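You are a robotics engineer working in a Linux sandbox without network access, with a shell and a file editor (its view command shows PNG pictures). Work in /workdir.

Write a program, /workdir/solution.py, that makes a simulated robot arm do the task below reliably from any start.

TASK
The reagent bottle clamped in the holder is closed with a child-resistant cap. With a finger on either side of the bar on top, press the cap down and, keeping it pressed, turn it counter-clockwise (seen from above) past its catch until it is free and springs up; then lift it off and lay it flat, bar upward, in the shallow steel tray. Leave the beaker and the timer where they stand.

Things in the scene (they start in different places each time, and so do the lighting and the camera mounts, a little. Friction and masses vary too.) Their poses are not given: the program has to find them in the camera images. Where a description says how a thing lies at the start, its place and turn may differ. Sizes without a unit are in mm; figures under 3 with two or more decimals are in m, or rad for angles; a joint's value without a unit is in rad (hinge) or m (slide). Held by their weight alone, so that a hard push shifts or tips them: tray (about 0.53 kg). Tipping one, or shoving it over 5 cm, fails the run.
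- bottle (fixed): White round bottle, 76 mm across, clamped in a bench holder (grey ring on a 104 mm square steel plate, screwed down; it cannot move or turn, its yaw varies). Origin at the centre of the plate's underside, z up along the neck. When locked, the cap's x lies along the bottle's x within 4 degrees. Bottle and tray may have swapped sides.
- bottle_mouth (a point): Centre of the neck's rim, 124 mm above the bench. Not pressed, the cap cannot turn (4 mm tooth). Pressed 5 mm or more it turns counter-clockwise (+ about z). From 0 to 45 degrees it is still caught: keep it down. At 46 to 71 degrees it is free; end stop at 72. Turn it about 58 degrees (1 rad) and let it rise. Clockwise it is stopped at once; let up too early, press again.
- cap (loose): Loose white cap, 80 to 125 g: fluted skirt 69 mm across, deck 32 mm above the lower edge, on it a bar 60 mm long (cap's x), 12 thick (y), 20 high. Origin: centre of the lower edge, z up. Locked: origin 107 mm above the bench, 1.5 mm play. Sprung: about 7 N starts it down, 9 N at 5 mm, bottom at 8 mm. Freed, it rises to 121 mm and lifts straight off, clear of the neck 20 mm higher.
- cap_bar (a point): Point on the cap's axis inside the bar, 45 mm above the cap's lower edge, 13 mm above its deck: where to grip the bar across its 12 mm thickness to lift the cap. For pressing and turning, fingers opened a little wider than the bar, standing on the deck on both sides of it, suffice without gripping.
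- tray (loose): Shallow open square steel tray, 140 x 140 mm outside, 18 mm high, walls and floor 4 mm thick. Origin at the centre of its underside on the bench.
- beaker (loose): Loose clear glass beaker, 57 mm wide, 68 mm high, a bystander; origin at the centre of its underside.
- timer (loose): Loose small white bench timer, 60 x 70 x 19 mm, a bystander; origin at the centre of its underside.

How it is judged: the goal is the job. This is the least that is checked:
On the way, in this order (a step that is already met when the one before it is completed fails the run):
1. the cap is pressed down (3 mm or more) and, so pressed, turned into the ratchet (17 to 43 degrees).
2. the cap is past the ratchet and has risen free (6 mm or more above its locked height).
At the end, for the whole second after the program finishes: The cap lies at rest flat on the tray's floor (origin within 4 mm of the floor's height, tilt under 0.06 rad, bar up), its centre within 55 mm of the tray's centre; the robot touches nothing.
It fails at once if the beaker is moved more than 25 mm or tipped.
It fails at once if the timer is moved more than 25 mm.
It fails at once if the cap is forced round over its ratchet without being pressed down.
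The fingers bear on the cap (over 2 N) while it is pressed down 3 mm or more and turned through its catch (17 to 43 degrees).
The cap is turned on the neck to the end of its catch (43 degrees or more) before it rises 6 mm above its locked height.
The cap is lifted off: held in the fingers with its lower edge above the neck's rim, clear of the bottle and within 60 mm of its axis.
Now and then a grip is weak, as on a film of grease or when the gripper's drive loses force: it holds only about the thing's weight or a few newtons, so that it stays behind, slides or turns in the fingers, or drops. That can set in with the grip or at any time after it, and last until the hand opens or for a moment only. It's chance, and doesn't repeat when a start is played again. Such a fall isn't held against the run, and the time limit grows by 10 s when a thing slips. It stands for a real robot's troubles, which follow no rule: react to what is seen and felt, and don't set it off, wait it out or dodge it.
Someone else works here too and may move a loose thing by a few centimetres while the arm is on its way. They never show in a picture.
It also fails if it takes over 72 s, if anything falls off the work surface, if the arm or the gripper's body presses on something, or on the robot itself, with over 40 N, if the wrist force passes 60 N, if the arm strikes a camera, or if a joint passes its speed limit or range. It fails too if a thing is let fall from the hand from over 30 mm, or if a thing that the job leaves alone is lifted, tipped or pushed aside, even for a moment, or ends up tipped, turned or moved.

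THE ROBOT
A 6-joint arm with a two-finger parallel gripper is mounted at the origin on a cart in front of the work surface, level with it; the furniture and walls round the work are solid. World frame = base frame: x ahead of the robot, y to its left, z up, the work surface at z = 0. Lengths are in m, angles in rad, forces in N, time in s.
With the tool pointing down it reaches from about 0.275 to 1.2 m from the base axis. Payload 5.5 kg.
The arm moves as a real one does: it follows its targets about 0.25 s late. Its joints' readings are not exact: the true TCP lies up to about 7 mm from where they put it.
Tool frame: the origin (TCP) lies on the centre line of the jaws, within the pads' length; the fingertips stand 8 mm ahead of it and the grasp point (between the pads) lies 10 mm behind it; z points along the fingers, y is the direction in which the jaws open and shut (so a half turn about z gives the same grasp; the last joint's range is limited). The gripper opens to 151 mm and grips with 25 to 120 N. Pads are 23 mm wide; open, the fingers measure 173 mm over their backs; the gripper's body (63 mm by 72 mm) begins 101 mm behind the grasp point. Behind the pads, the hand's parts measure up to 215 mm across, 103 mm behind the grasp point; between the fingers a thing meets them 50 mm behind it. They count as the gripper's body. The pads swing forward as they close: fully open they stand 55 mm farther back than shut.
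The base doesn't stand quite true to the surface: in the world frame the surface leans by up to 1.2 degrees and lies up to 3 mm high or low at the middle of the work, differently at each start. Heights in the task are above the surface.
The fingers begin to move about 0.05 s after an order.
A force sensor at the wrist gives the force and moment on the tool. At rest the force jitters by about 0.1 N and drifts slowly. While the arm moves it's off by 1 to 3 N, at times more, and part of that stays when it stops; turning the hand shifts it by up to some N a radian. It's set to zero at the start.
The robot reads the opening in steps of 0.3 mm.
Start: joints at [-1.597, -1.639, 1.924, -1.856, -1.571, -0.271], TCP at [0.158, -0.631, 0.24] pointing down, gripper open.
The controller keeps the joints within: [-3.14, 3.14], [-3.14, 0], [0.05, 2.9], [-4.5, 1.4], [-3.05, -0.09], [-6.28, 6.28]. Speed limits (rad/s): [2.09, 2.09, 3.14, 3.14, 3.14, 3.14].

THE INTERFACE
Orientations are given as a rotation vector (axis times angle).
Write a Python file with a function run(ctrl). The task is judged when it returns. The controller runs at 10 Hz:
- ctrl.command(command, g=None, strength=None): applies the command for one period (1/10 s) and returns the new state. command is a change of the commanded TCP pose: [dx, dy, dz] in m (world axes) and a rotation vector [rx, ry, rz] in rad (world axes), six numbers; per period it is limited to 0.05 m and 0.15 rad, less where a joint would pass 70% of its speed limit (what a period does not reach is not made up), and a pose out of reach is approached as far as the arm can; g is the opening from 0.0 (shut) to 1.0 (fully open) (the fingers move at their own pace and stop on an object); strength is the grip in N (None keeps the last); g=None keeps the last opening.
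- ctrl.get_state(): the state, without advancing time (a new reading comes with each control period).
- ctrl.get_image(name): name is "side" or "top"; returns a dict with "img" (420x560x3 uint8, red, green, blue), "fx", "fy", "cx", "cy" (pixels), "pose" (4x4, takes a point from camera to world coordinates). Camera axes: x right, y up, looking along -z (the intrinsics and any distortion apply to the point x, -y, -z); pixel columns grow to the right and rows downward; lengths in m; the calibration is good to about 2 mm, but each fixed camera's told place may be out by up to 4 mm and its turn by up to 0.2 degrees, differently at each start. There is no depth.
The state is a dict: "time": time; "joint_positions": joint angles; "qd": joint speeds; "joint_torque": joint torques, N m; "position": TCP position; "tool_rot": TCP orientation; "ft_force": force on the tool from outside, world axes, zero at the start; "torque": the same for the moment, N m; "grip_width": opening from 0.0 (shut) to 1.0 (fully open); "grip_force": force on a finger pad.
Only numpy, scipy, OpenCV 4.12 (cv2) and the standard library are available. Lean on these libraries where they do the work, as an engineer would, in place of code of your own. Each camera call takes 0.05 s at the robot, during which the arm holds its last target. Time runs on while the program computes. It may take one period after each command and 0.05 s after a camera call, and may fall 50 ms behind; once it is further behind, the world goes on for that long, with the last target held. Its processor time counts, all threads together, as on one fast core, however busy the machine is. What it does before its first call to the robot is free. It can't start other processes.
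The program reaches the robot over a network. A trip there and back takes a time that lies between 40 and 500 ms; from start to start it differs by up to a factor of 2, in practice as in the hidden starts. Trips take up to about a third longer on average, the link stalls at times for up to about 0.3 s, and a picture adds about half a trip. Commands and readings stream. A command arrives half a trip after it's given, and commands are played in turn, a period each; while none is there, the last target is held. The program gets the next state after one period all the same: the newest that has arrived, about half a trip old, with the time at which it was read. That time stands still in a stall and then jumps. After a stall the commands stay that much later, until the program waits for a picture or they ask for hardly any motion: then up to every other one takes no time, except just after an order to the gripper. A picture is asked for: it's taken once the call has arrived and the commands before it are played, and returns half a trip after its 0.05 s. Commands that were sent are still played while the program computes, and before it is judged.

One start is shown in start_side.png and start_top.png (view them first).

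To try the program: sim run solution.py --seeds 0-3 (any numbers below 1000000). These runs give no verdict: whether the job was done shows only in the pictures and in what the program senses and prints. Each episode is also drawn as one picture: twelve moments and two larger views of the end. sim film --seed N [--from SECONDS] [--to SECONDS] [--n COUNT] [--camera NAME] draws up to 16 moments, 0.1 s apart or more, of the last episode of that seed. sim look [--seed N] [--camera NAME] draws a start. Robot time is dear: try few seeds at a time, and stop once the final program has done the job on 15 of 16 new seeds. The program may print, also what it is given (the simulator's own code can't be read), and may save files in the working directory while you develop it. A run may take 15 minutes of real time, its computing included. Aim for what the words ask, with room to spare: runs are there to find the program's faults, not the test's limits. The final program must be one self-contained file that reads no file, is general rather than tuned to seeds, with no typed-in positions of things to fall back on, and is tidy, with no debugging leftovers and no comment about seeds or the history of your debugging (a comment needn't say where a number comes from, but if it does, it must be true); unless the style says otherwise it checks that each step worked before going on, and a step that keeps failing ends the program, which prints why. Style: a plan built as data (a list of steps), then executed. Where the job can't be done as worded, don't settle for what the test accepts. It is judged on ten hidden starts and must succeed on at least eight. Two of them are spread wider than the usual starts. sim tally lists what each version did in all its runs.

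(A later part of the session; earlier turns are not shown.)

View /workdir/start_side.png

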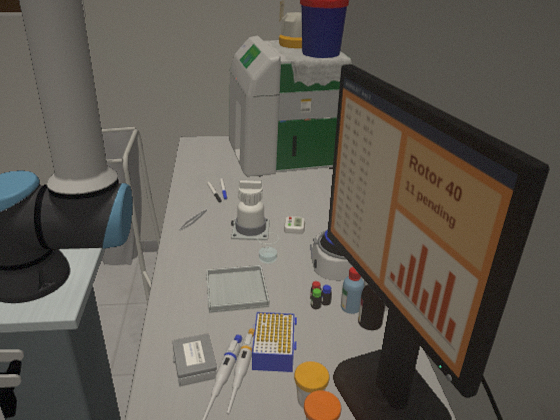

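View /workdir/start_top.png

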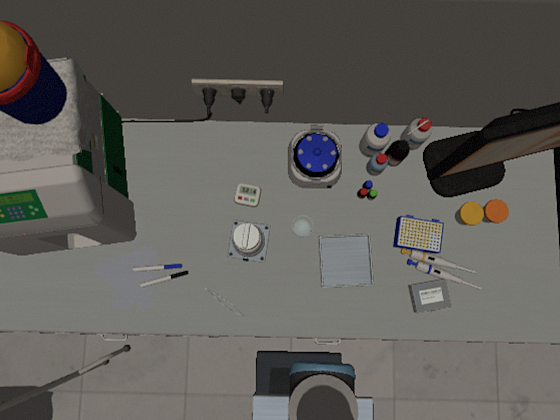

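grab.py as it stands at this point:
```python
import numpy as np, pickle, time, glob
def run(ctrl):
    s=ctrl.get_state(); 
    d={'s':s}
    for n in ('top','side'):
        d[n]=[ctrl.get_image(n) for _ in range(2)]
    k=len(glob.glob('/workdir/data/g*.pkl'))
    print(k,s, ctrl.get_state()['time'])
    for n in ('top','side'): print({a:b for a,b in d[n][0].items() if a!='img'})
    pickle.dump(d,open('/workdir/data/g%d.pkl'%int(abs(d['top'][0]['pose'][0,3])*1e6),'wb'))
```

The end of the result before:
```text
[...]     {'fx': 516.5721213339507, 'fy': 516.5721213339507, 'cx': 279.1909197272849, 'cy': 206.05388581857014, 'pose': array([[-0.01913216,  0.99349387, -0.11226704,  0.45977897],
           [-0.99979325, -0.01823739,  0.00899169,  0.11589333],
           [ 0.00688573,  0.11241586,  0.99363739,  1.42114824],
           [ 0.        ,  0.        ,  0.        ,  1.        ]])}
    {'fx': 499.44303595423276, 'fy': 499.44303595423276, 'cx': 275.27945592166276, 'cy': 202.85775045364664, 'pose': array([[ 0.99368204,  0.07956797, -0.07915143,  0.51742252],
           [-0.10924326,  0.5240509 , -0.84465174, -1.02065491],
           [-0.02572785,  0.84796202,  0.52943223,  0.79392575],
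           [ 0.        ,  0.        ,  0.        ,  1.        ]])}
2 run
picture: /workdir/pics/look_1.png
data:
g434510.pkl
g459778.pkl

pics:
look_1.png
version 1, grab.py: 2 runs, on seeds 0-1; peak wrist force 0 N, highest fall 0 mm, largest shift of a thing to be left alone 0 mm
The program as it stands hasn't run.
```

```bash
cd /workdir; for s in 3 4 5 6 7 8; do sim look --seed $s; done; python3 -c "
import cv2,glob
for f in sorted(glob.glob('pics/*')): print(f,cv2.imread(f).shape)"
```

View /workdir/pics/look_1.png

```text
picture: /workdir/pics/look_2.png
picture: /workdir/pics/look_3.png
picture: /workdir/pics/look_4.png
picture: /workdir/pics/look_5.png
picture: /workdir/pics/look_6.png
picture: /workdir/pics/look_7.png
pics/look_1.png (420, 560, 3)
pics/look_2.png (420, 560, 3)
pics/look_3.png (420, 560, 3)
pics/look_4.png (420, 560, 3)
pics/look_5.png (420, 560, 3)
pics/look_6.png (420, 560, 3)
pics/look_7.png (420, 560, 3)
```

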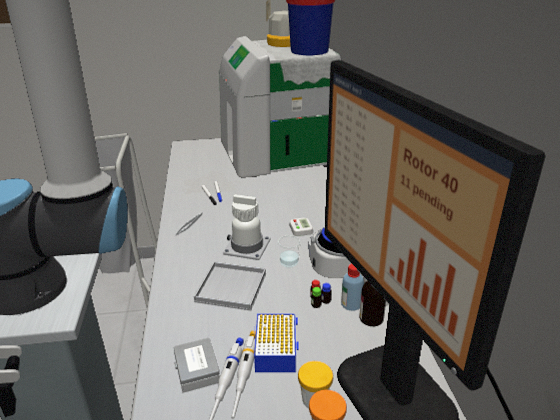

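```bash
cd /workdir; rm data/*; cat > grab.py <<'E'
import pickle, glob
def run(ctrl):
    d={n:[ctrl.get_image(n)] for n in ('top','side')}
    k=int(abs(d['top'][0]['pose'][0,3])*1e6)
    print(k)
    pickle.dump(d,open('/workdir/data/g%d.pkl'%k,'wb'))
E
sim run grab.py --seeds 0-15 | grep -v -e peaks -e printed | paste - - | tee seeds.txt
cat > mos.py <<'E'
import pickle,cv2,numpy as np
D=[pickle.load(open('data/g%s.pkl'%l.split()[-1],'rb')) for l in open('seeds.txt')]
if __name__=='__main__':
  for n,(x,y) in (('top',(170,140)),('side',(150,150))):
    t=[cv2.resize(d[n][0]['img'][y:y+180,x:x+240,::-1],None,fx=2,fy=2,interpolation=cv2.INTER_CUBIC) for d in D]
    cv2.imwrite('m_%s.png'%n,np.vstack([np.hstack(t[i:i+4]) for i in range(0,16,4)]))
E
python3 mos.py
```

View /workdir/m_top.png

View /workdir/m_side.png

```text
seed 0: ran (1.57 s)	    434510
seed 1: ran (1.68 s)	    459778
seed 2: ran (1.72 s)	    415702
seed 3: ran (1.57 s)	    407735
seed 4: ran (1.68 s)	    454399
seed 5: ran (1.84 s)	    411041
seed 6: ran (1.59 s)	    439873
seed 7: ran (1.66 s)	    424246
seed 8: ran (1.69 s)	    420786
seed 9: ran (1.6 s)	    425487
seed 10: ran (1.61 s)	    444018
seed 11: ran (1.6 s)	    402849
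seed 12: ran (1.69 s)	    399030
seed 13: ran (1.63 s)	    453146
seed 14: ran (1.64 s)	    398813
seed 15: ran (1.69 s)	    409433
16 run	
Traceback (most recent call last):
  File "/workdir/mos.py", line 2, in <module>
    D=[pickle.load(open('data/g%s.pkl'%l.split()[-1],'rb')) for l in open('seeds.txt')]
                   ~~~~^^^^^^^^^^^^^^^^^^^^^^^^^^^^^^^^^^^
FileNotFoundError: [Errno 2] No such file or directory: 'data/grun.pkl'
```

```text
The path /workdir/m_top.png does not exist. Please provide a valid path.
```

```text
The path /workdir/m_side.png does not exist. Please provide a valid path.
```

```bash
cd /workdir; sed -i '$d' seeds.txt; python3 mos.py
```

View /workdir/m_top.png

View /workdir/m_side.png

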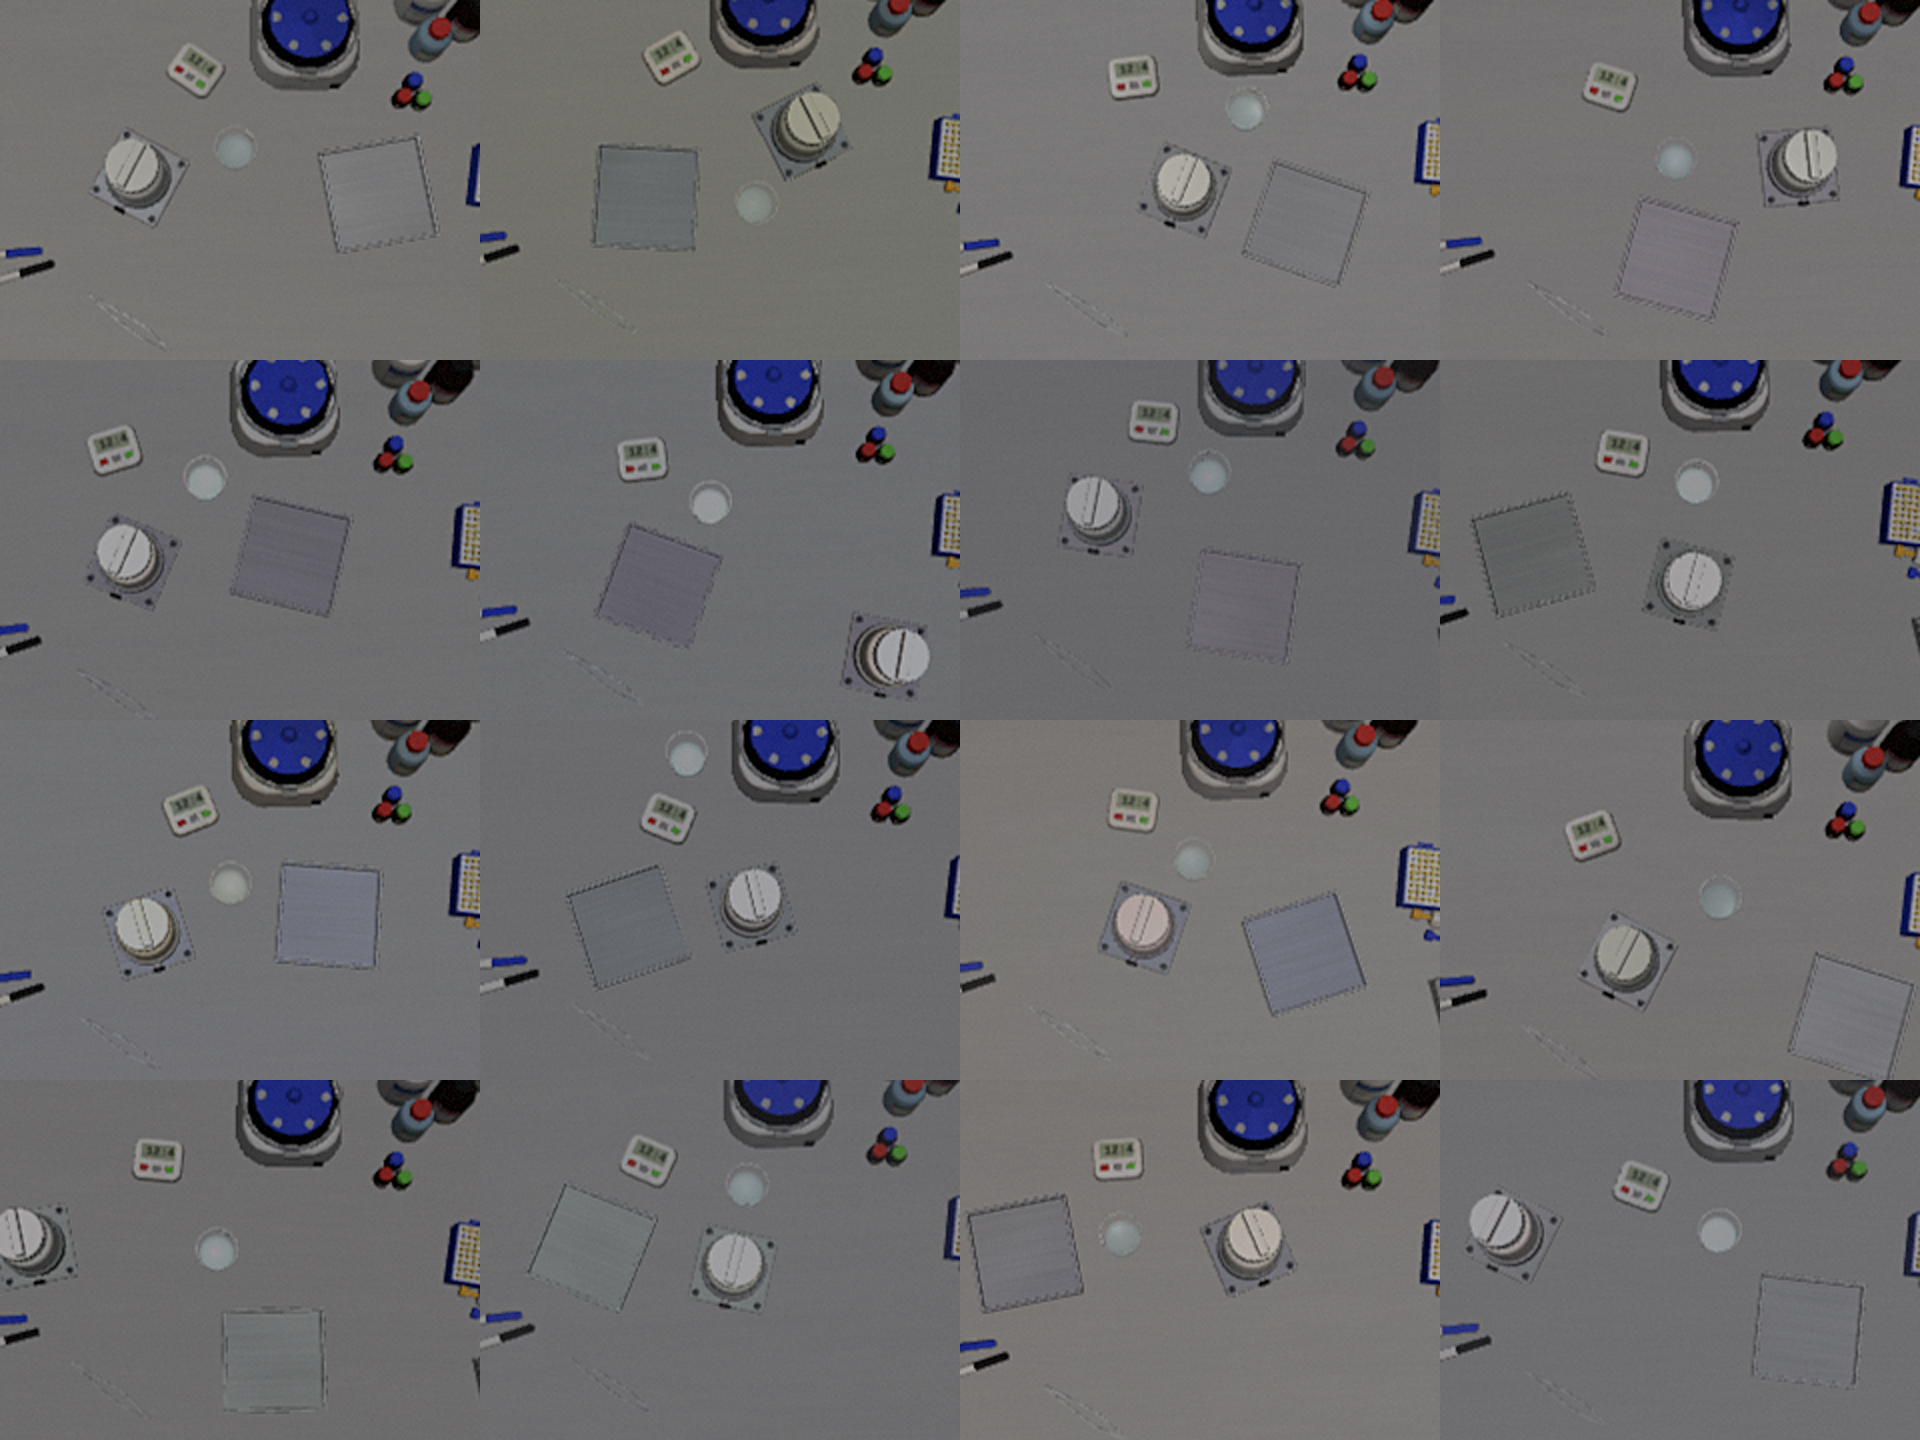

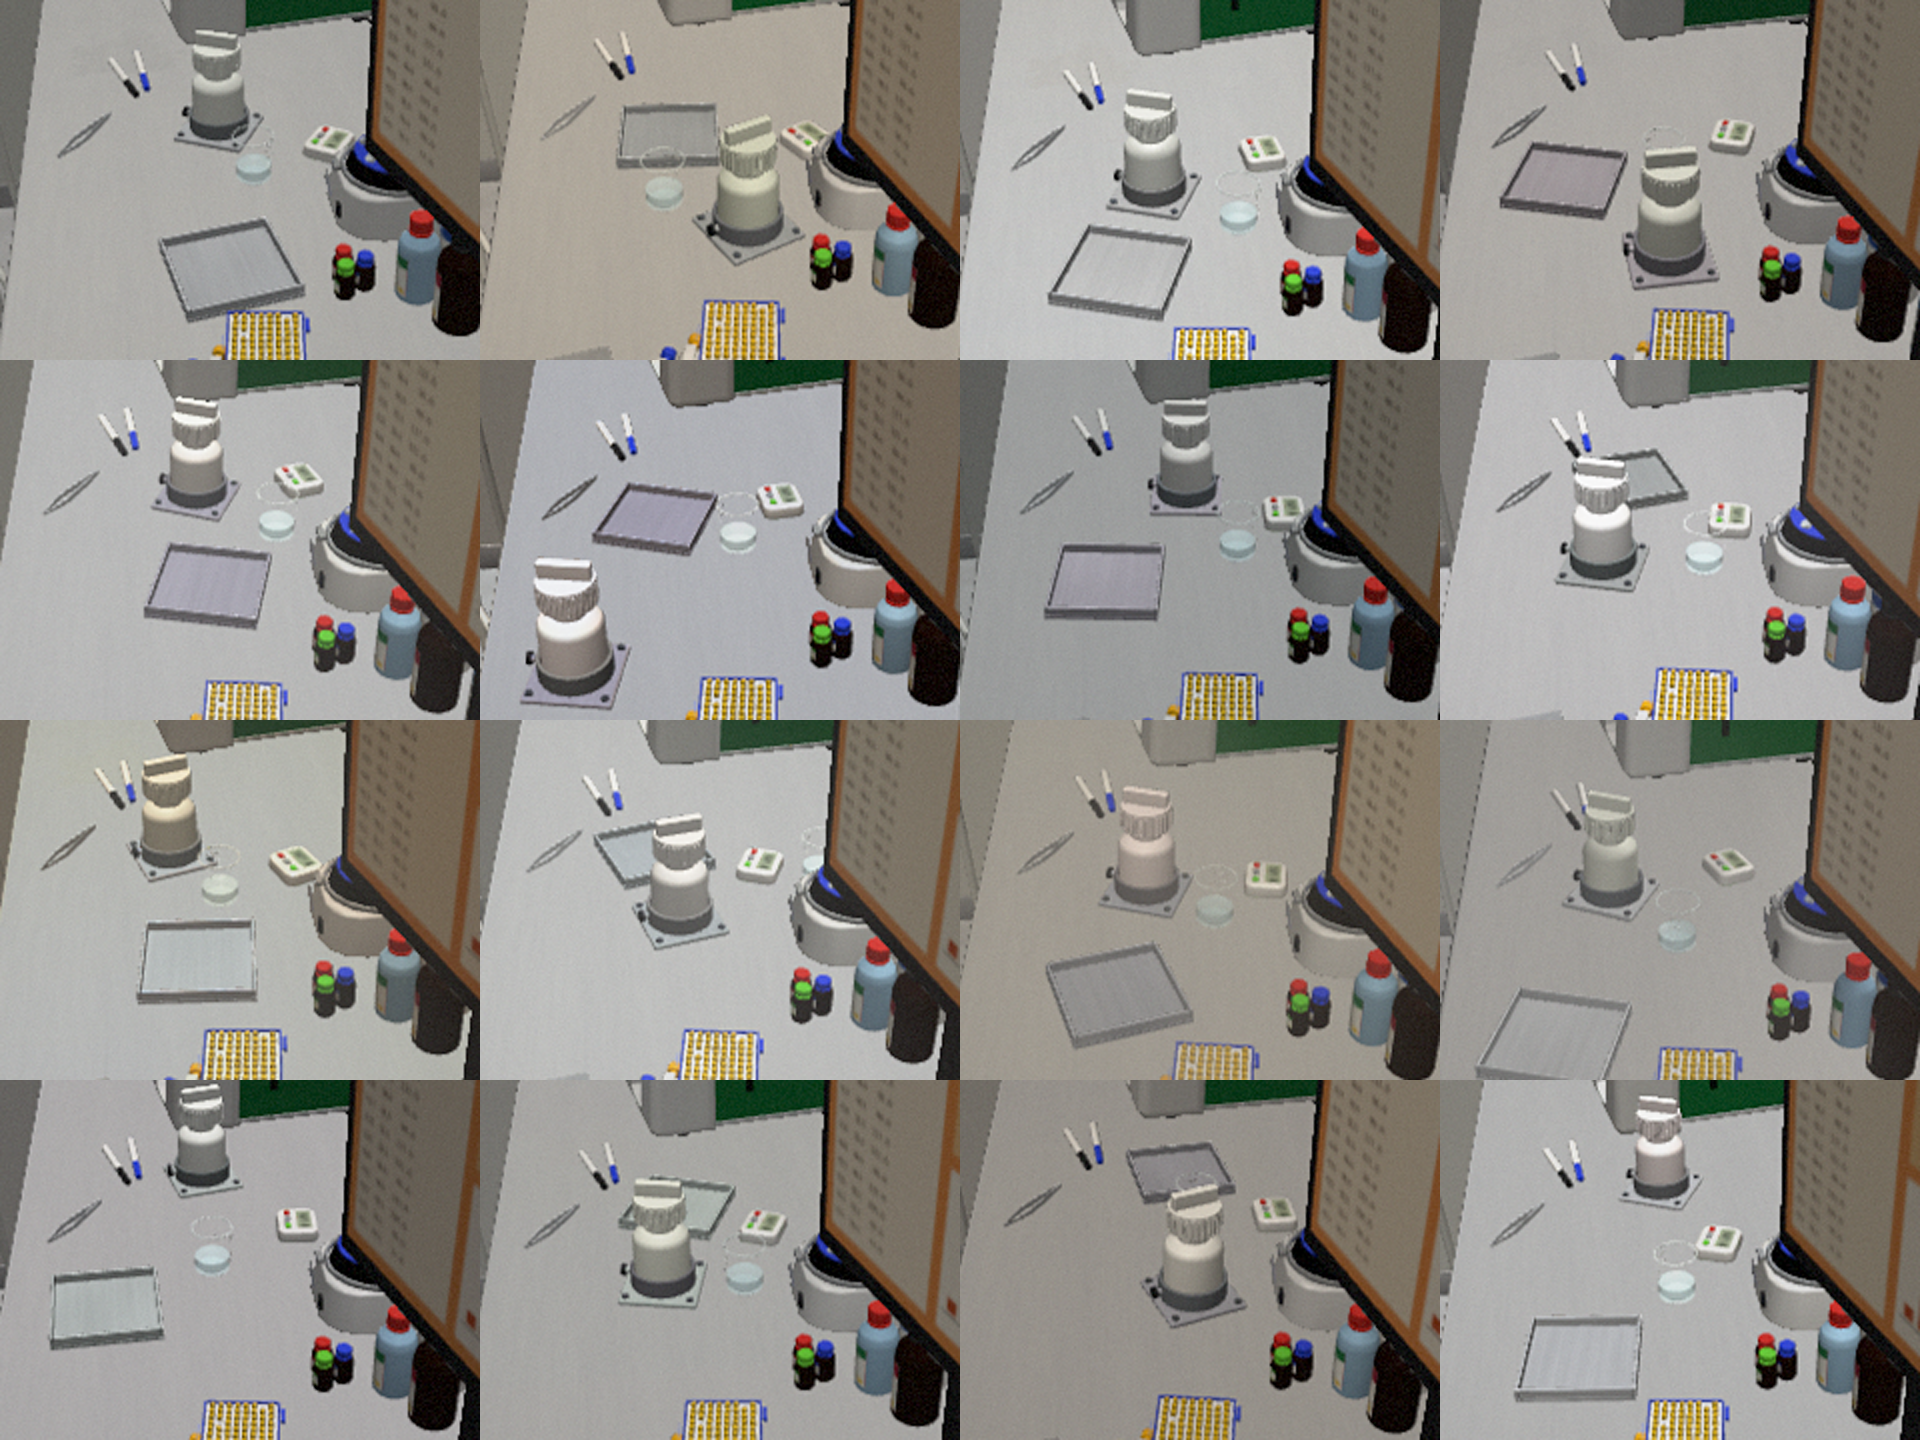

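```bash
cd /workdir; cat > v0.py <<'E'
import numpy as np,cv2
from mos import D
def project(v,P):
    T=v['pose']; q=(np.asarray(P)-T[:3,3])@T[:3,:3]
    return np.stack([v['cx']+v['fx']*q[...,0]/-q[...,2], v['cy']-v['fy']*q[...,1]/-q[...,2]],-1)
def rect(v,c,half,res,z):
    a=np.arange(-half,half+res/2,res)
    X,Y=np.meshgrid(c[0]+a,c[1]+a,indexing='ij')
    m=project(v,np.stack([X,Y,np.full_like(X,z)],-1)).astype(np.float32)
    return cv2.remap(v['img'],m,None,cv2.INTER_CUBIC)
def tri(vs,ps):
    A=0;b=0
    for v,p in zip(vs,ps):
        d=v['pose'][:3,:3]@[(p[0]-v['cx'])/v['fx'],-(p[1]-v['cy'])/v['fy'],-1];d/=np.linalg.norm(d)
        M=np.eye(3)-np.outer(d,d);A=A+M;b=b+M@v['pose'][:3,3]
    return np.linalg.solve(A,b)
if __name__=='__main__':
  rows=[]
  for i in (0,5,7):
    d=D[i]
    rows.append(np.hstack([rect(d[n][0],(.55,.08),.45,.0015,.018) for n in('top','side')]))
  cv2.imwrite('r.png',np.vstack(rows[:2])[...,::-1])
  cv2.imwrite('z.png',np.hstack([cv2.resize(D[i]['top'][0]['img'][y-30:y+30,x-30:x+30,::-1],None,fx=8,fy=8,interpolation=cv2.INTER_NEAREST) for i,x,y in((0,238,227),(13,297,232),(6,237,213),(5,376,288))]))
E
python3 v0.py
```

View /workdir/r.png

View /workdir/z.png

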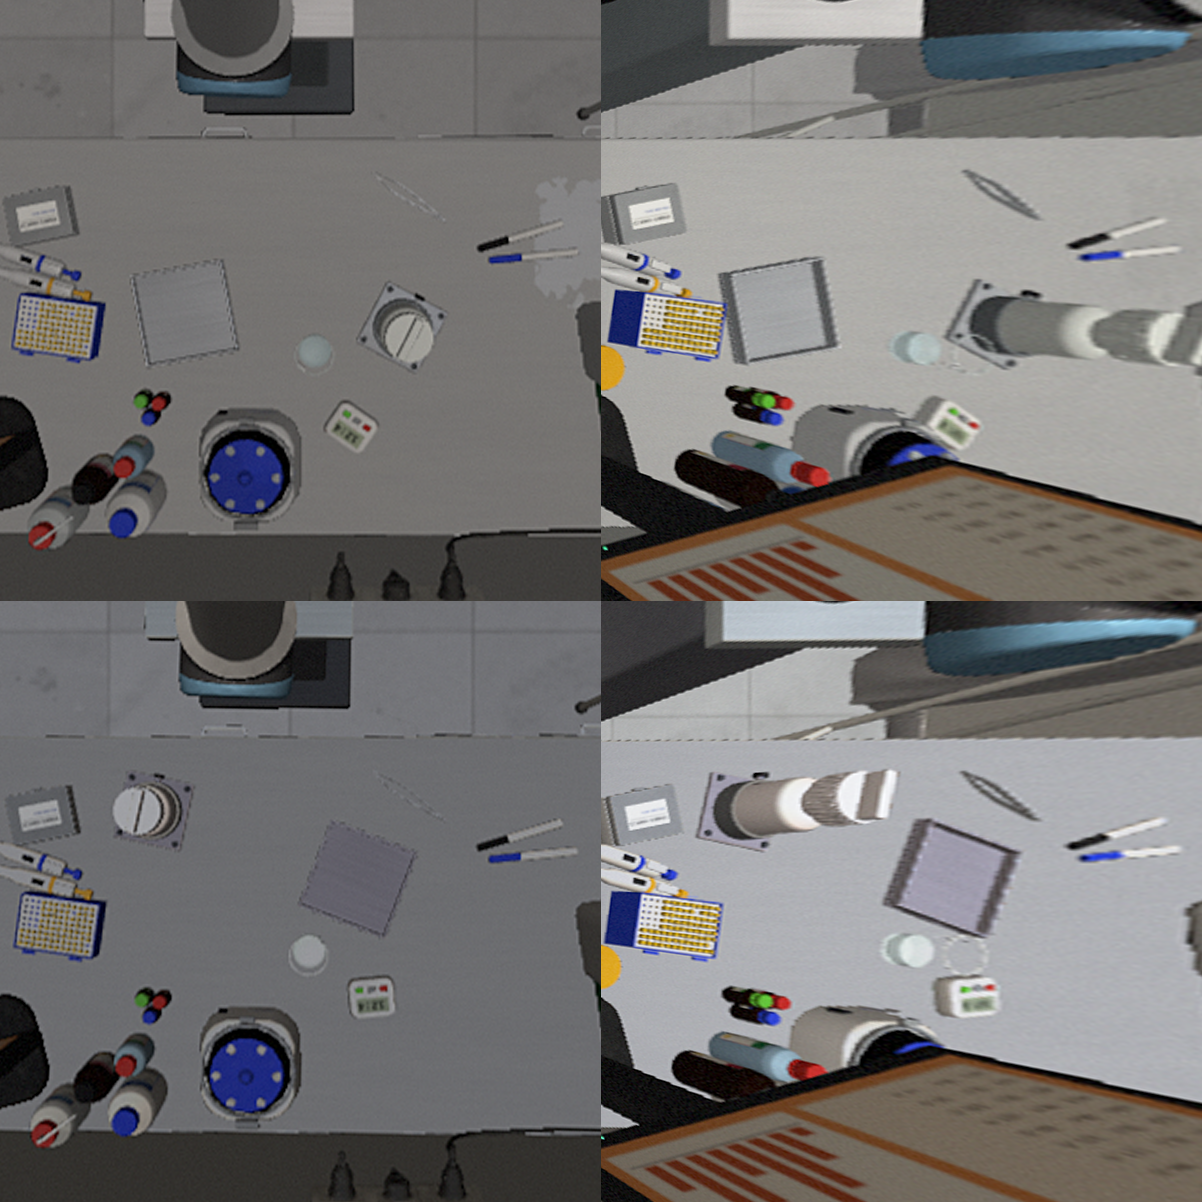

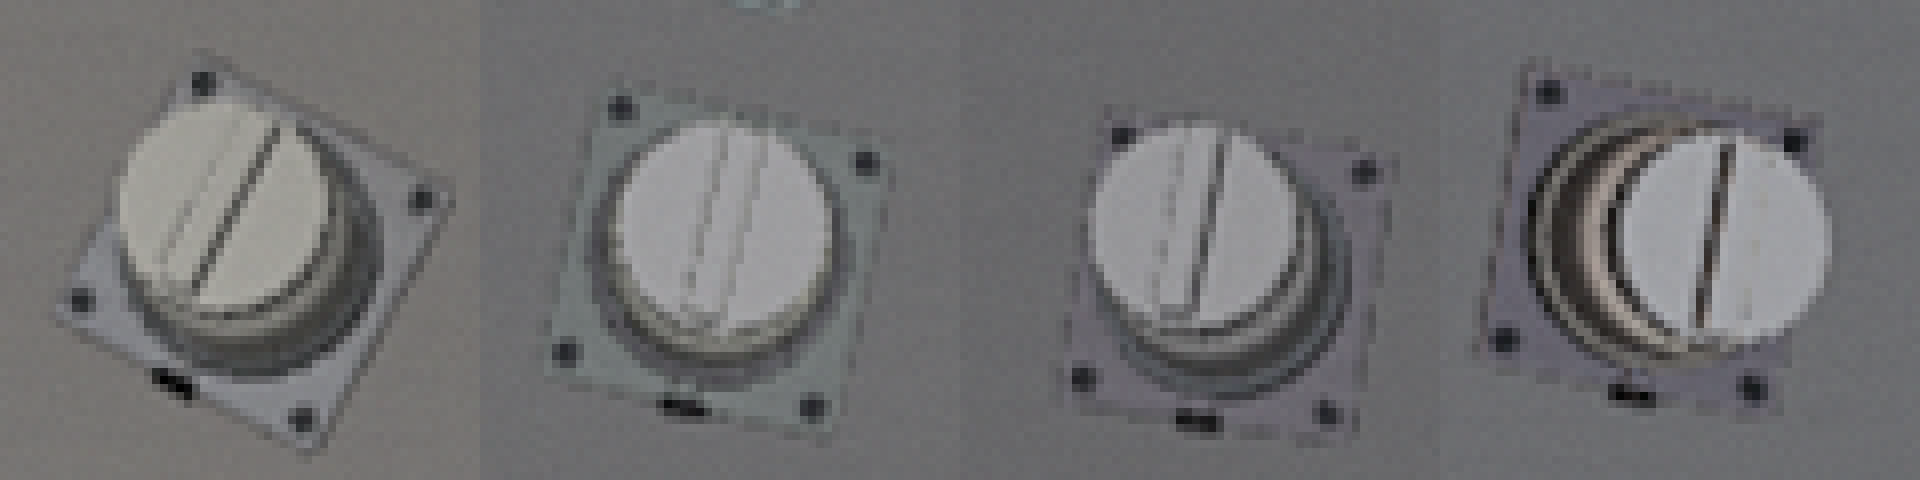

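```bash
cd /workdir; cat > vis.py <<'E'
import cv2
import numpy as np
from scipy import ndimage

CAP_RADIUS = 0.0345
CAP_DECK = 0.032
LOCKED_DECK = 0.107 + CAP_DECK
TRAY_HALF = 0.070
TRAY_RIM = 0.018
WORK_CENTRE = np.array([0.55, 0.08])
WORK_HALF = 0.42


def heading(yaw):
    return np.array([np.cos(yaw), np.sin(yaw)])


def project(view, points):
    """Pixel coordinates of world points."""
    pose = view["pose"]
    q = (points - pose[:3, 3]) @ pose[:3, :3]
    return np.stack([view["cx"] - view["fx"] * q[..., 0] / q[..., 2],
                     view["cy"] + view["fy"] * q[..., 1] / q[..., 2]], -1)


class Plane:
    """A square grid on a level plane; rows run along `yaw`, columns across it."""

    def __init__(self, centre, half, step, z, yaw=0.0):
        self.n = 2 * int(round(half / step)) + 1
        self.axes = step * np.array([heading(yaw), heading(yaw + np.pi / 2)])
        self.origin = np.asarray(centre) - self.n // 2 * self.axes.sum(0)
        self.z = z

    def xy(self, cell):
        return self.origin + np.asarray(cell) @ self.axes

    def sample(self, view):
        cells = np.array([[0, 0], [0, 1], [1, 0], [1, 1]]) * (self.n - 1)
        pixels = project(view, np.c_[self.xy(cells), np.full(4, self.z)])
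        warp = cv2.getPerspectiveTransform(np.float32(pixels), np.float32(cells[:, ::-1]))
        return cv2.warpPerspective(np.float32(view["img"]), warp, (self.n, self.n),
                                   borderMode=cv2.BORDER_REPLICATE)

    def grey(self, view):
        return cv2.cvtColor(self.sample(view), cv2.COLOR_RGB2GRAY)


def peak(score):
    return np.unravel_index(np.argmax(score), score.shape)


def ring(step, inner, outer):
    n = int(outer / step) + 1
    r = step * np.hypot(*np.mgrid[-n:n + 1, -n:n + 1])
    mask = np.float32((r >= inner) & (r <= outer))
    return mask / mask.sum()


def bench_level(view):
    return float(np.median(Plane(WORK_CENTRE, 0.2, 0.005, 0.0).grey(view)))


def fit_deck(view, guess, z, level):
    """Fit a circle to the deck's outline. Returns centre, radius and the share of outline found."""
    step = 0.001
    centre = np.array(guess)
    angles = np.linspace(0, 2 * np.pi, 72, endpoint=False)
    for _ in range(2):
        grey = Plane(centre, 0.05, step, z).grey(view) / level
        polar = cv2.warpPolar(grey, (50, 72), (50, 50), 50, cv2.INTER_LINEAR)
        drop = -ndimage.gaussian_filter1d(polar, 1.0, axis=1, order=1)
        drop = np.minimum(drop, 1)[:, 28:42]
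        radii = (28 + drop.argmax(1)) * step
        rays = np.c_[np.sin(angles), np.cos(angles), np.ones(72)]
        good = drop.max(1) > 0.02
        strong = good.copy()
        if good.sum() < 20:
            return centre, 0.0, 0.0
        for limit in (0.004, 0.002, 0.0015):
            fit = np.linalg.lstsq(rays[good], radii[good], rcond=None)[0]
            good = strong & (abs(rays @ fit - radii) < limit)
        centre = centre + fit[:2]
    return centre, fit[2], good.mean()


def bar_yaw(view, centre, z, level):
    """Direction of the dark lines along the bar, and their contrast."""
    yaws = np.radians(np.arange(-90, 90, 1.5))
    contrast = []
    for yaw in yaws:
        profile = Plane(centre, 0.022, 0.001, z + 0.01, yaw).grey(view)[:, 7:-7].mean(0) / level
        contrast.append(np.sqrt(np.mean(np.diff(profile) ** 2)))
    contrast = ndimage.gaussian_filter1d(contrast, 1.5, mode="wrap")
    return yaws[contrast.argmax()], contrast.max() / np.median(contrast)


def cap_candidates(view, z, centre=WORK_CENTRE, half=WORK_HALF):
    step = 0.0025
    level = bench_level(view)
    plane = Plane(centre, half, step, z)
    white = np.clip((plane.sample(view).min(2) / level - 1.0) / 0.25, 0, 1)
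    score = (cv2.filter2D(white, -1, ring(step, 0, 0.032))
             - 0.5 * cv2.filter2D(white, -1, ring(step, 0.038, 0.046)))
    out=[]
    for _ in range(4):
        cell = peak(score)
        s=score[cell]
        cv2.circle(score, (int(cell[1]), int(cell[0])), 16, -1, -1)
        xy, radius, outline = fit_deck(view, plane.xy(cell), z, level)
        yaw, lines = bar_yaw(view, xy, z, level)
        out.append((s,xy,radius,outline,yaw,lines))
    return out


def tray_scores(view, plane, step):
    """How much each cell looks like the centre of a tray square to the grid."""
    image = np.log(plane.sample(view) + 10)
    reach = int(round((TRAY_HALF - 0.002) / step))
    sides, inner = [], 0
    for axis in (0, 1):
        along = lambda n: (n, 1) if axis == 0 else (1, n)
        across = lambda n: along(n)[::-1]
        edge = cv2.Sobel(cv2.blur(image, along(11)), -1, axis, 1 - axis, ksize=1)
        edge = cv2.transform(np.abs(edge), np.full((1, 3), 1 / 3))
        edge = np.minimum(edge / 0.08, 1)
        inner = inner + cv2.blur(edge, (31, 31))
        edge = cv2.blur(cv2.blur(edge, along(45)), across(3))
        sides += [np.roll(edge, shift, axis) for shift in (-reach, reach)]
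    sides = np.array(sides)
    return 0.5 * sides.mean(0) + 0.5 * sides.min(0) - 0.5 * inner


def find_tray(views, centre=WORK_CENTRE, half=WORK_HALF):
    step = 0.0025
    res=[]
    for yaw in np.radians(np.arange(0, 90, 4.5)):
        plane = Plane(centre, half, step, TRAY_RIM, yaw)
        maps = [tray_scores(view, plane, step) for view in views]
        total = sum(m + cv2.dilate(m, np.ones((5, 5))) for m in maps)/4
        cell = peak(total)
        res.append((total[cell], plane.xy(cell), yaw, [cv2.dilate(m, np.ones((5, 5)))[cell] for m in maps]))
    res.sort(key=lambda r:-r[0])
    far=[r for r in res if np.linalg.norm(r[1]-res[0][1])>.05]
    return res[0], far[0] if far else None
E
cat > t1.py <<'E'
from vis import *
from mos import D
import time
np.set_printoptions(precision=4,suppress=True)
cv2.setNumThreads(1)
T=[]
for i,d in enumerate(D):
    t=time.time();c=cap_candidates(d['top'][0],LOCKED_DECK);t1=time.time()
    print(i,*['| %.2f %s r%.1f o%.2f y%.0f l%.1f'%(a[0],a[1],a[2]*1e3,a[3],np.degrees(a[4]),a[5]) for a in c[:3]])
    b,f=find_tray([d['top'][0],d['side'][0]]);
    print('    tray',*['%.2f %s %.0f %s'%(r[0],r[1],np.degrees(r[2]),np.array(r[3])) for r in (b,f) if r],'t %.2f %.2f'%(t1-t,time.time()-t1))
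    row=[]
    for n,(x,y) in (('top',(150,160)),('side',(130,150))):
        v=d[n][0];im=cv2.resize(v['img'][...,::-1],None,fx=2,fy=2,interpolation=cv2.INTER_CUBIC)
        def poly(P,z): cv2.polylines(im,[np.int32((project(v,np.c_[P,np.full(len(P),z)])*2+.5)*16)],True,(0,0,255),1,cv2.LINE_AA,4)
        poly(np.array([b[1]+.099*heading(b[2]+np.pi/4+k*np.pi/2) for k in range(4)]),.018)
        a=c[0];u=heading(a[4]);w=heading(a[4]+np.pi/2)
        poly(np.array([a[1]+.03*p*u+.006*q*w for p,q in((1,1),(1,-1),(-1,-1),(-1,1))]),.159)
        row.append(im[2*y:2*y+340,2*x:2*x+480])
    T.append(np.hstack(row))
cv2.imwrite('o.png',np.vstack([np.hstack(T[i:i+2]) for i in range(0,8,2)]))
E
python3 t1.py
```

View /workdir/o.png

```text
0 | 0.86 [0.5923 0.232 ] r32.8 o0.88 y-27 l11.7 | 0.73 [0.1402 0.1164] r40.2 o0.18 y-90 l3.6 | 0.62 [ 0.1471 -0.1102] r33.6 o0.31 y16 l2.1
    tray 0.78 [ 0.5654 -0.0973] 9 [0.7027 0.9014] 0.40 [ 0.5591 -0.4123] 58 [0.5026 0.3511] t 0.28 0.24
1 | 0.58 [ 0.6212 -0.039 ] r32.5 o0.92 y26 l11.0 | 0.51 [ 0.4273 -0.2722] r29.3 o0.49 y-78 l4.9 | 0.27 [0.7018 0.1375] r30.5 o0.32 y-60 l2.3
    tray 0.67 [0.5348 0.174 ] 86 [0.7288 0.8025] 0.42 [ 0.5602 -0.4249] 54 [0.3449 0.5086] t 0.27 0.22
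2 | 0.91 [0.5547 0.1051] r33.2 o0.69 y-24 l7.8 | 0.53 [ 0.4285 -0.2768] r29.1 o0.47 y-78 l5.0 | 0.36 [0.6927 0.1667] r30.4 o0.39 y-86 l2.4
    tray 0.73 [ 0.5041 -0.0634] 68 [0.6486 0.8897] 0.41 [0.6021 0.5779] 27 [0.1558 0.6736] t 0.25 0.22
3 | 0.88 [ 0.5805 -0.0799] r32.6 o0.94 y4 l11.9 | 0.57 [ 0.425  -0.2801] r29.1 o0.54 y-78 l4.9 | 0.53 [0.1372 0.1088] r39.8 o0.35 y-90 l3.3
    tray 0.64 [0.4602 0.081 ] 76 [0.6084 0.9106] 0.55 [0.6041 0.557 ] 22 [0.4831 0.6365] t 0.25 0.21
4 | 0.90 [0.5721 0.225 ] r32.6 o0.78 y-24 l9.1 | 0.55 [0.6628 0.1206] r28.3 o0.97 y87 l1.1 | 0.54 [ 0.4252 -0.2735] r29.5 o0.43 y-80 l4.7
    tray 0.66 [0.575 0.002] 76 [0.6204 0.8849] 0.42 [0.6033 0.5645] 27 [0.1538 0.7022] t 0.27 0.21
5 | 0.84 [ 0.4138 -0.1439] r32.5 o0.88 y-12 l12.6 | 0.57 [0.6135 0.0925] r28.4 o0.94 y-69 l1.3 | 0.53 [ 0.4234 -0.2766] r29.2 o0.44 y-78 l4.5
    tray 0.74 [0.5148 0.1649] 68 [0.6236 0.9115] 0.41 [0.601  0.5746] 27 [0.1487 0.679 ] t 0.24 0.21
6 | 0.91 [0.5979 0.2133] r32.7 o0.94 y-9 l11.5 | 0.54 [ 0.428  -0.2813] r29.1 o0.46 y-78 l4.4 | 0.45 [0.7041 0.1378] r30.6 o0.36 y86 l2.5
    tray 0.60 [0.4815 0.0149] 81 [0.3699 0.8764] 0.45 [ 0.5618 -0.4014] 54 [0.4868 0.4473] t 0.24 0.21
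7 | 0.98 [0.4969 0.0469] r35.0 o0.83 y-16 l6.3 | 0.56 [0.6222 0.0382] r28.3 o0.96 y86 l1.2 | 0.53 [ 0.4258 -0.2768] r29.2 o0.50 y-78 l4.7
    tray 0.54 [0.5419 0.2529] 14 [0.7095 0.4222] 0.40 [ 0.5591 -0.4123] 58 [0.5082 0.3077] t 0.24 0.21
8 | 0.94 [0.5388 0.2   ] r32.3 o0.88 y15 l7.6 | 0.68 [0.1379 0.1154] r38.2 o0.19 y-88 l3.4 | 0.55 [ 0.144  -0.1153] r31.3 o0.24 y15 l1.9
    tray 0.68 [ 0.5574 -0.0485] 86 [0.8174 0.6086] 0.48 [0.6064 0.558 ] 22 [0.472  0.4974] t 0.25 0.21
9 | 0.94 [0.5708 0.0547] r32.6 o0.92 y15 l8.0 | 0.55 [ 0.43   -0.2777] r28.9 o0.47 y-78 l5.0 | 0.52 [0.756  0.1443] r29.3 o0.79 y-87 l1.1
    tray 0.46 [0.6041 0.557 ] 22 [0.4369 0.5513] 0.45 [ 0.5568 -0.404 ] 54 [0.4934 0.4278] t 0.25 0.22
10 | 0.92 [0.5352 0.1391] r32.5 o0.82 y-20 l7.4 | 0.56 [ 0.4278 -0.2765] r29.3 o0.50 y-80 l4.6 | 0.50 [0.1404 0.117 ] r39.3 o0.22 y-88 l4.1
    tray 0.77 [ 0.4879 -0.0789] 14 [0.7747 0.7969] 0.40 [ 0.5583 -0.4089] 58 [0.5064 0.3136] t 0.24 0.22
11 | 0.82 [0.5079 0.1562] r32.6 o0.79 y-26 l11.0 | 0.53 [ 0.4151 -0.277 ] r29.2 o0.40 y-80 l3.4 | 0.36 [0.1347 0.1155] r38.8 o0.19 y-90 l3.8
    tray 0.62 [ 0.4395 -0.1469] 72 [0.679  0.8112] 0.49 [0.6018 0.556 ] 22 [0.3887 0.6047] t 0.25 0.22
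12 | 0.85 [0.5858 0.3619] r32.6 o0.96 y15 l9.4 | 0.73 [0.1373 0.1126] r40.6 o0.19 y-90 l3.7 | 0.59 [ 0.1414 -0.1147] r33.3 o0.38 y0 l10.9
    tray 0.62 [0.4368 0.0209] 4 [0.5701 0.7242] 0.47 [ 0.5592 -0.3964] 54 [0.518  0.4522] t 0.25 0.21
13 | 0.97 [0.5491 0.0743] r34.7 o0.64 y-15 l6.4 | 0.53 [ 0.4353 -0.2774] r29.1 o0.51 y-78 l5.1 | 0.52 [0.1467 0.1143] r39.5 o0.33 y-90 l3.5
    tray 0.45 [0.6033 0.5701] 27 [0.1789 0.7387] 0.44 [ 0.5633 -0.3994] 54 [0.5211 0.3979] t 0.25 0.22
14 | 0.87 [0.6034 0.0217] r32.6 o0.93 y21 l9.4 | 0.55 [ 0.423  -0.2729] r29.2 o0.50 y-78 l4.8 | 0.34 [0.7053 0.1917] r30.5 o0.33 y-86 l2.2
    tray 0.65 [0.6033 0.3188] 9 [0.8056 0.7835] 0.47 [ 0.5603 -0.4034] 54 [0.5128 0.4971] t 0.25 0.22
15 | 0.80 [0.6127 0.3193] r32.9 o0.93 y-26 l12.4 | 0.53 [0.5981 0.0387] r28.2 o0.94 y58 l1.2 | 0.52 [ 0.4251 -0.276 ] r29.0 o0.47 y-78 l4.8
    tray 0.46 [ 0.481  -0.0951] 86 [0.1523 0.8515] 0.45 [ 0.5622 -0.4264] 54 [0.3802 0.5551] t 0.24 0.21
```

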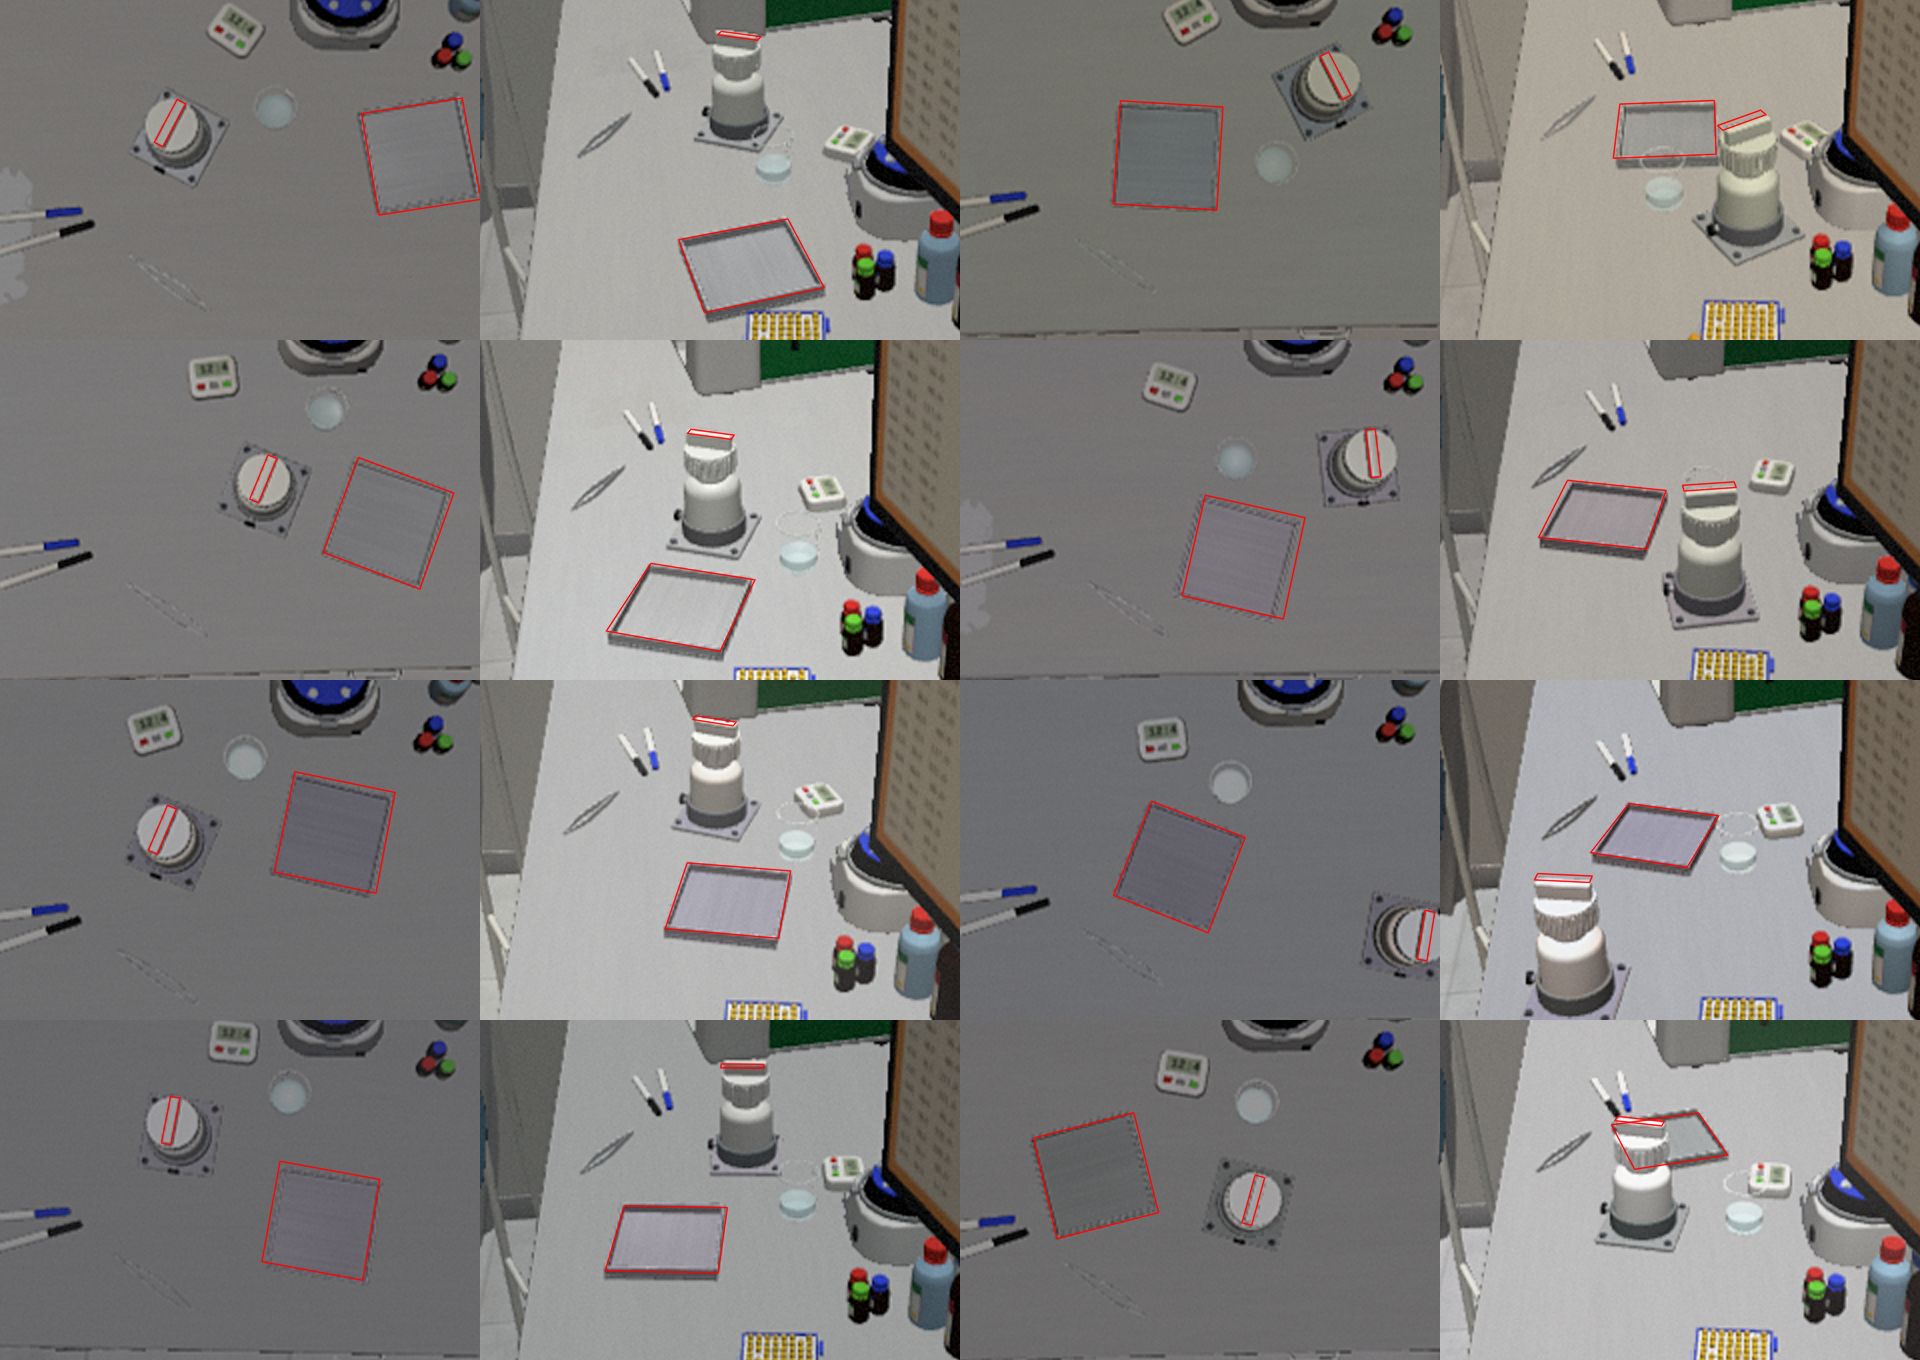

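```bash
cd /workdir; python3 - <<'E'
s=open('vis.py').read()
i=s.index('def tray_scores')
s=s[:i]+'''def tray_scores(view, plane, level):
    """How much each cell looks like the centre of a tray that stands square to the grid."""
    image = np.log((plane.sample(view) + 5) / level)
    mean3 = np.full((1, 3), 1 / 3)
    reach = int(round((TRAY_HALF - 0.002) / GRID))
    sides, busy = [], 0
    for axis in (0, 1):
        def box(a, along, across):
            return cv2.blur(a, (along, across) if axis == 0 else (across, along))
        edge = cv2.transform(np.abs(cv2.Sobel(box(image, 3, 1), -1, axis, 1 - axis, ksize=1)), mean3)
        edge = np.clip((edge - 0.02) / 0.05, 0, 1)
        busy = busy + edge
        edge = box(edge, 45, 3)
        edge = edge - 0.5 * np.minimum(np.roll(edge, 6, axis), np.roll(edge, -6, axis))
        sides += [np.roll(edge, shift, axis) for shift in (-reach, reach)]
    unlike_steel = np.clip((cv2.transform(np.abs(image), mean3) - 0.3) / 0.2, 0, 1)
    floor = cv2.blur(busy + unlike_steel, (31, 31))
    return 0.6 * np.mean(sides, 0) + 0.4 * np.min(sides, 0) - 0.5 * floor

GRID=.0025
def find_tray(views, centre=WORK_CENTRE, half=WORK_HALF):
    res=[]
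    levels=[bench_level(v) for v in views]
    for yaw in np.radians(np.arange(0, 90, 4.5)):
        plane = Plane(centre, half, GRID, TRAY_RIM, yaw)
        maps = [tray_scores(view, plane, l) for view,l in zip(views,levels)]
        total = sum(m + 3*cv2.dilate(m, np.ones((5, 5))) for m in maps)/8
        cell = peak(total)
        res.append((total[cell], plane.xy(cell), yaw, [cv2.dilate(m, np.ones((5, 5)))[cell] for m in maps]))
        cv2.circle(total, (int(cell[1]), int(cell[0])), 25, -1, -1)
        cell = peak(total)
        res.append((total[cell], plane.xy(cell), yaw, [cv2.dilate(m, np.ones((5, 5)))[cell] for m in maps]))
    res.sort(key=lambda r:-r[0])
    far=[r for r in res if np.linalg.norm(r[1]-res[0][1])>.05]
    return res[0], far[0] if far else None
'''
open('vis.py','w').write(s)
E
python3 t1.py | grep tray
```

```text
    tray 0.82 [ 0.5654 -0.0973] 9 [0.7174 0.9534] 0.34 [ 0.5626 -0.4115] 58 [0.3559 0.3228] t 0.24 0.22
    tray 0.76 [0.5348 0.174 ] 86 [0.7668 0.8408] 0.32 [ 0.5639 -0.4094] 58 [0.3234 0.3509] t 0.23 0.23
    tray 0.80 [ 0.5041 -0.0634] 68 [0.7085 0.9407] 0.31 [ 0.5634 -0.4149] 58 [0.3268 0.3181] t 0.24 0.23
    tray 0.76 [0.4608 0.0834] 76 [0.6561 0.9804] 0.35 [ 0.5621 -0.4171] 58 [0.3718 0.3296] t 0.24 0.24
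    tray 0.78 [0.5731 0.005 ] 76 [0.714  0.9586] 0.31 [ 0.5612 -0.4136] 58 [0.3325 0.2991] t 0.25 0.23
    tray 0.81 [0.5148 0.1649] 68 [0.7003 0.9242] 0.33 [ 0.0898 -0.1407] 81 [0.3829 0.2913] t 0.24 0.23
    tray 0.68 [0.479  0.0153] 81 [0.4589 0.9388] 0.31 [ 0.5699 -0.4043] 58 [0.3396 0.2853] t 0.23 0.23
    tray 0.53 [0.5407 0.2578] 14 [0.7607 0.3819] 0.30 [0.5923 0.1287] 14 [0.2683 0.3544] t 0.29 0.25
    tray 0.76 [ 0.5574 -0.0485] 86 [0.8736 0.6724] 0.36 [ 0.5634 -0.4149] 58 [0.3584 0.3567] t 0.24 0.24
    tray 0.43 [0.5321 0.224 ] 18 [0.6403 0.2501] 0.30 [ 0.5528 -0.4056] 50 [0.2901 0.3123] t 0.25 0.24
    tray 0.84 [ 0.4879 -0.0789] 14 [0.8411 0.8521] 0.32 [ 0.5583 -0.4089] 58 [0.3518 0.2961] t 0.24 0.23
    tray 0.75 [ 0.4395 -0.1469] 72 [0.7762 0.8658] 0.33 [ 0.5591 -0.4123] 58 [0.374  0.3035] t 0.24 0.25
    tray 0.71 [0.4368 0.0209] 4 [0.6858 0.7594] 0.31 [ 0.5604 -0.4102] 58 [0.3473 0.2784] t 0.25 0.24
    tray 0.40 [0.5862 0.2653] 68 [0.5659 0.2444] 0.31 [0.3745 0.4298] 4 [0.2969 0.3336] t 0.24 0.23
    tray 0.78 [0.6033 0.3188] 9 [0.8675 0.8225] 0.35 [ 0.5643 -0.4038] 58 [0.3705 0.3548] t 0.30 0.33
    tray 0.62 [ 0.4814 -0.0901] 86 [0.5211 0.906 ] 0.33 [ 0.094  -0.1464] 81 [0.3994 0.2919] t 0.24 0.23
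```

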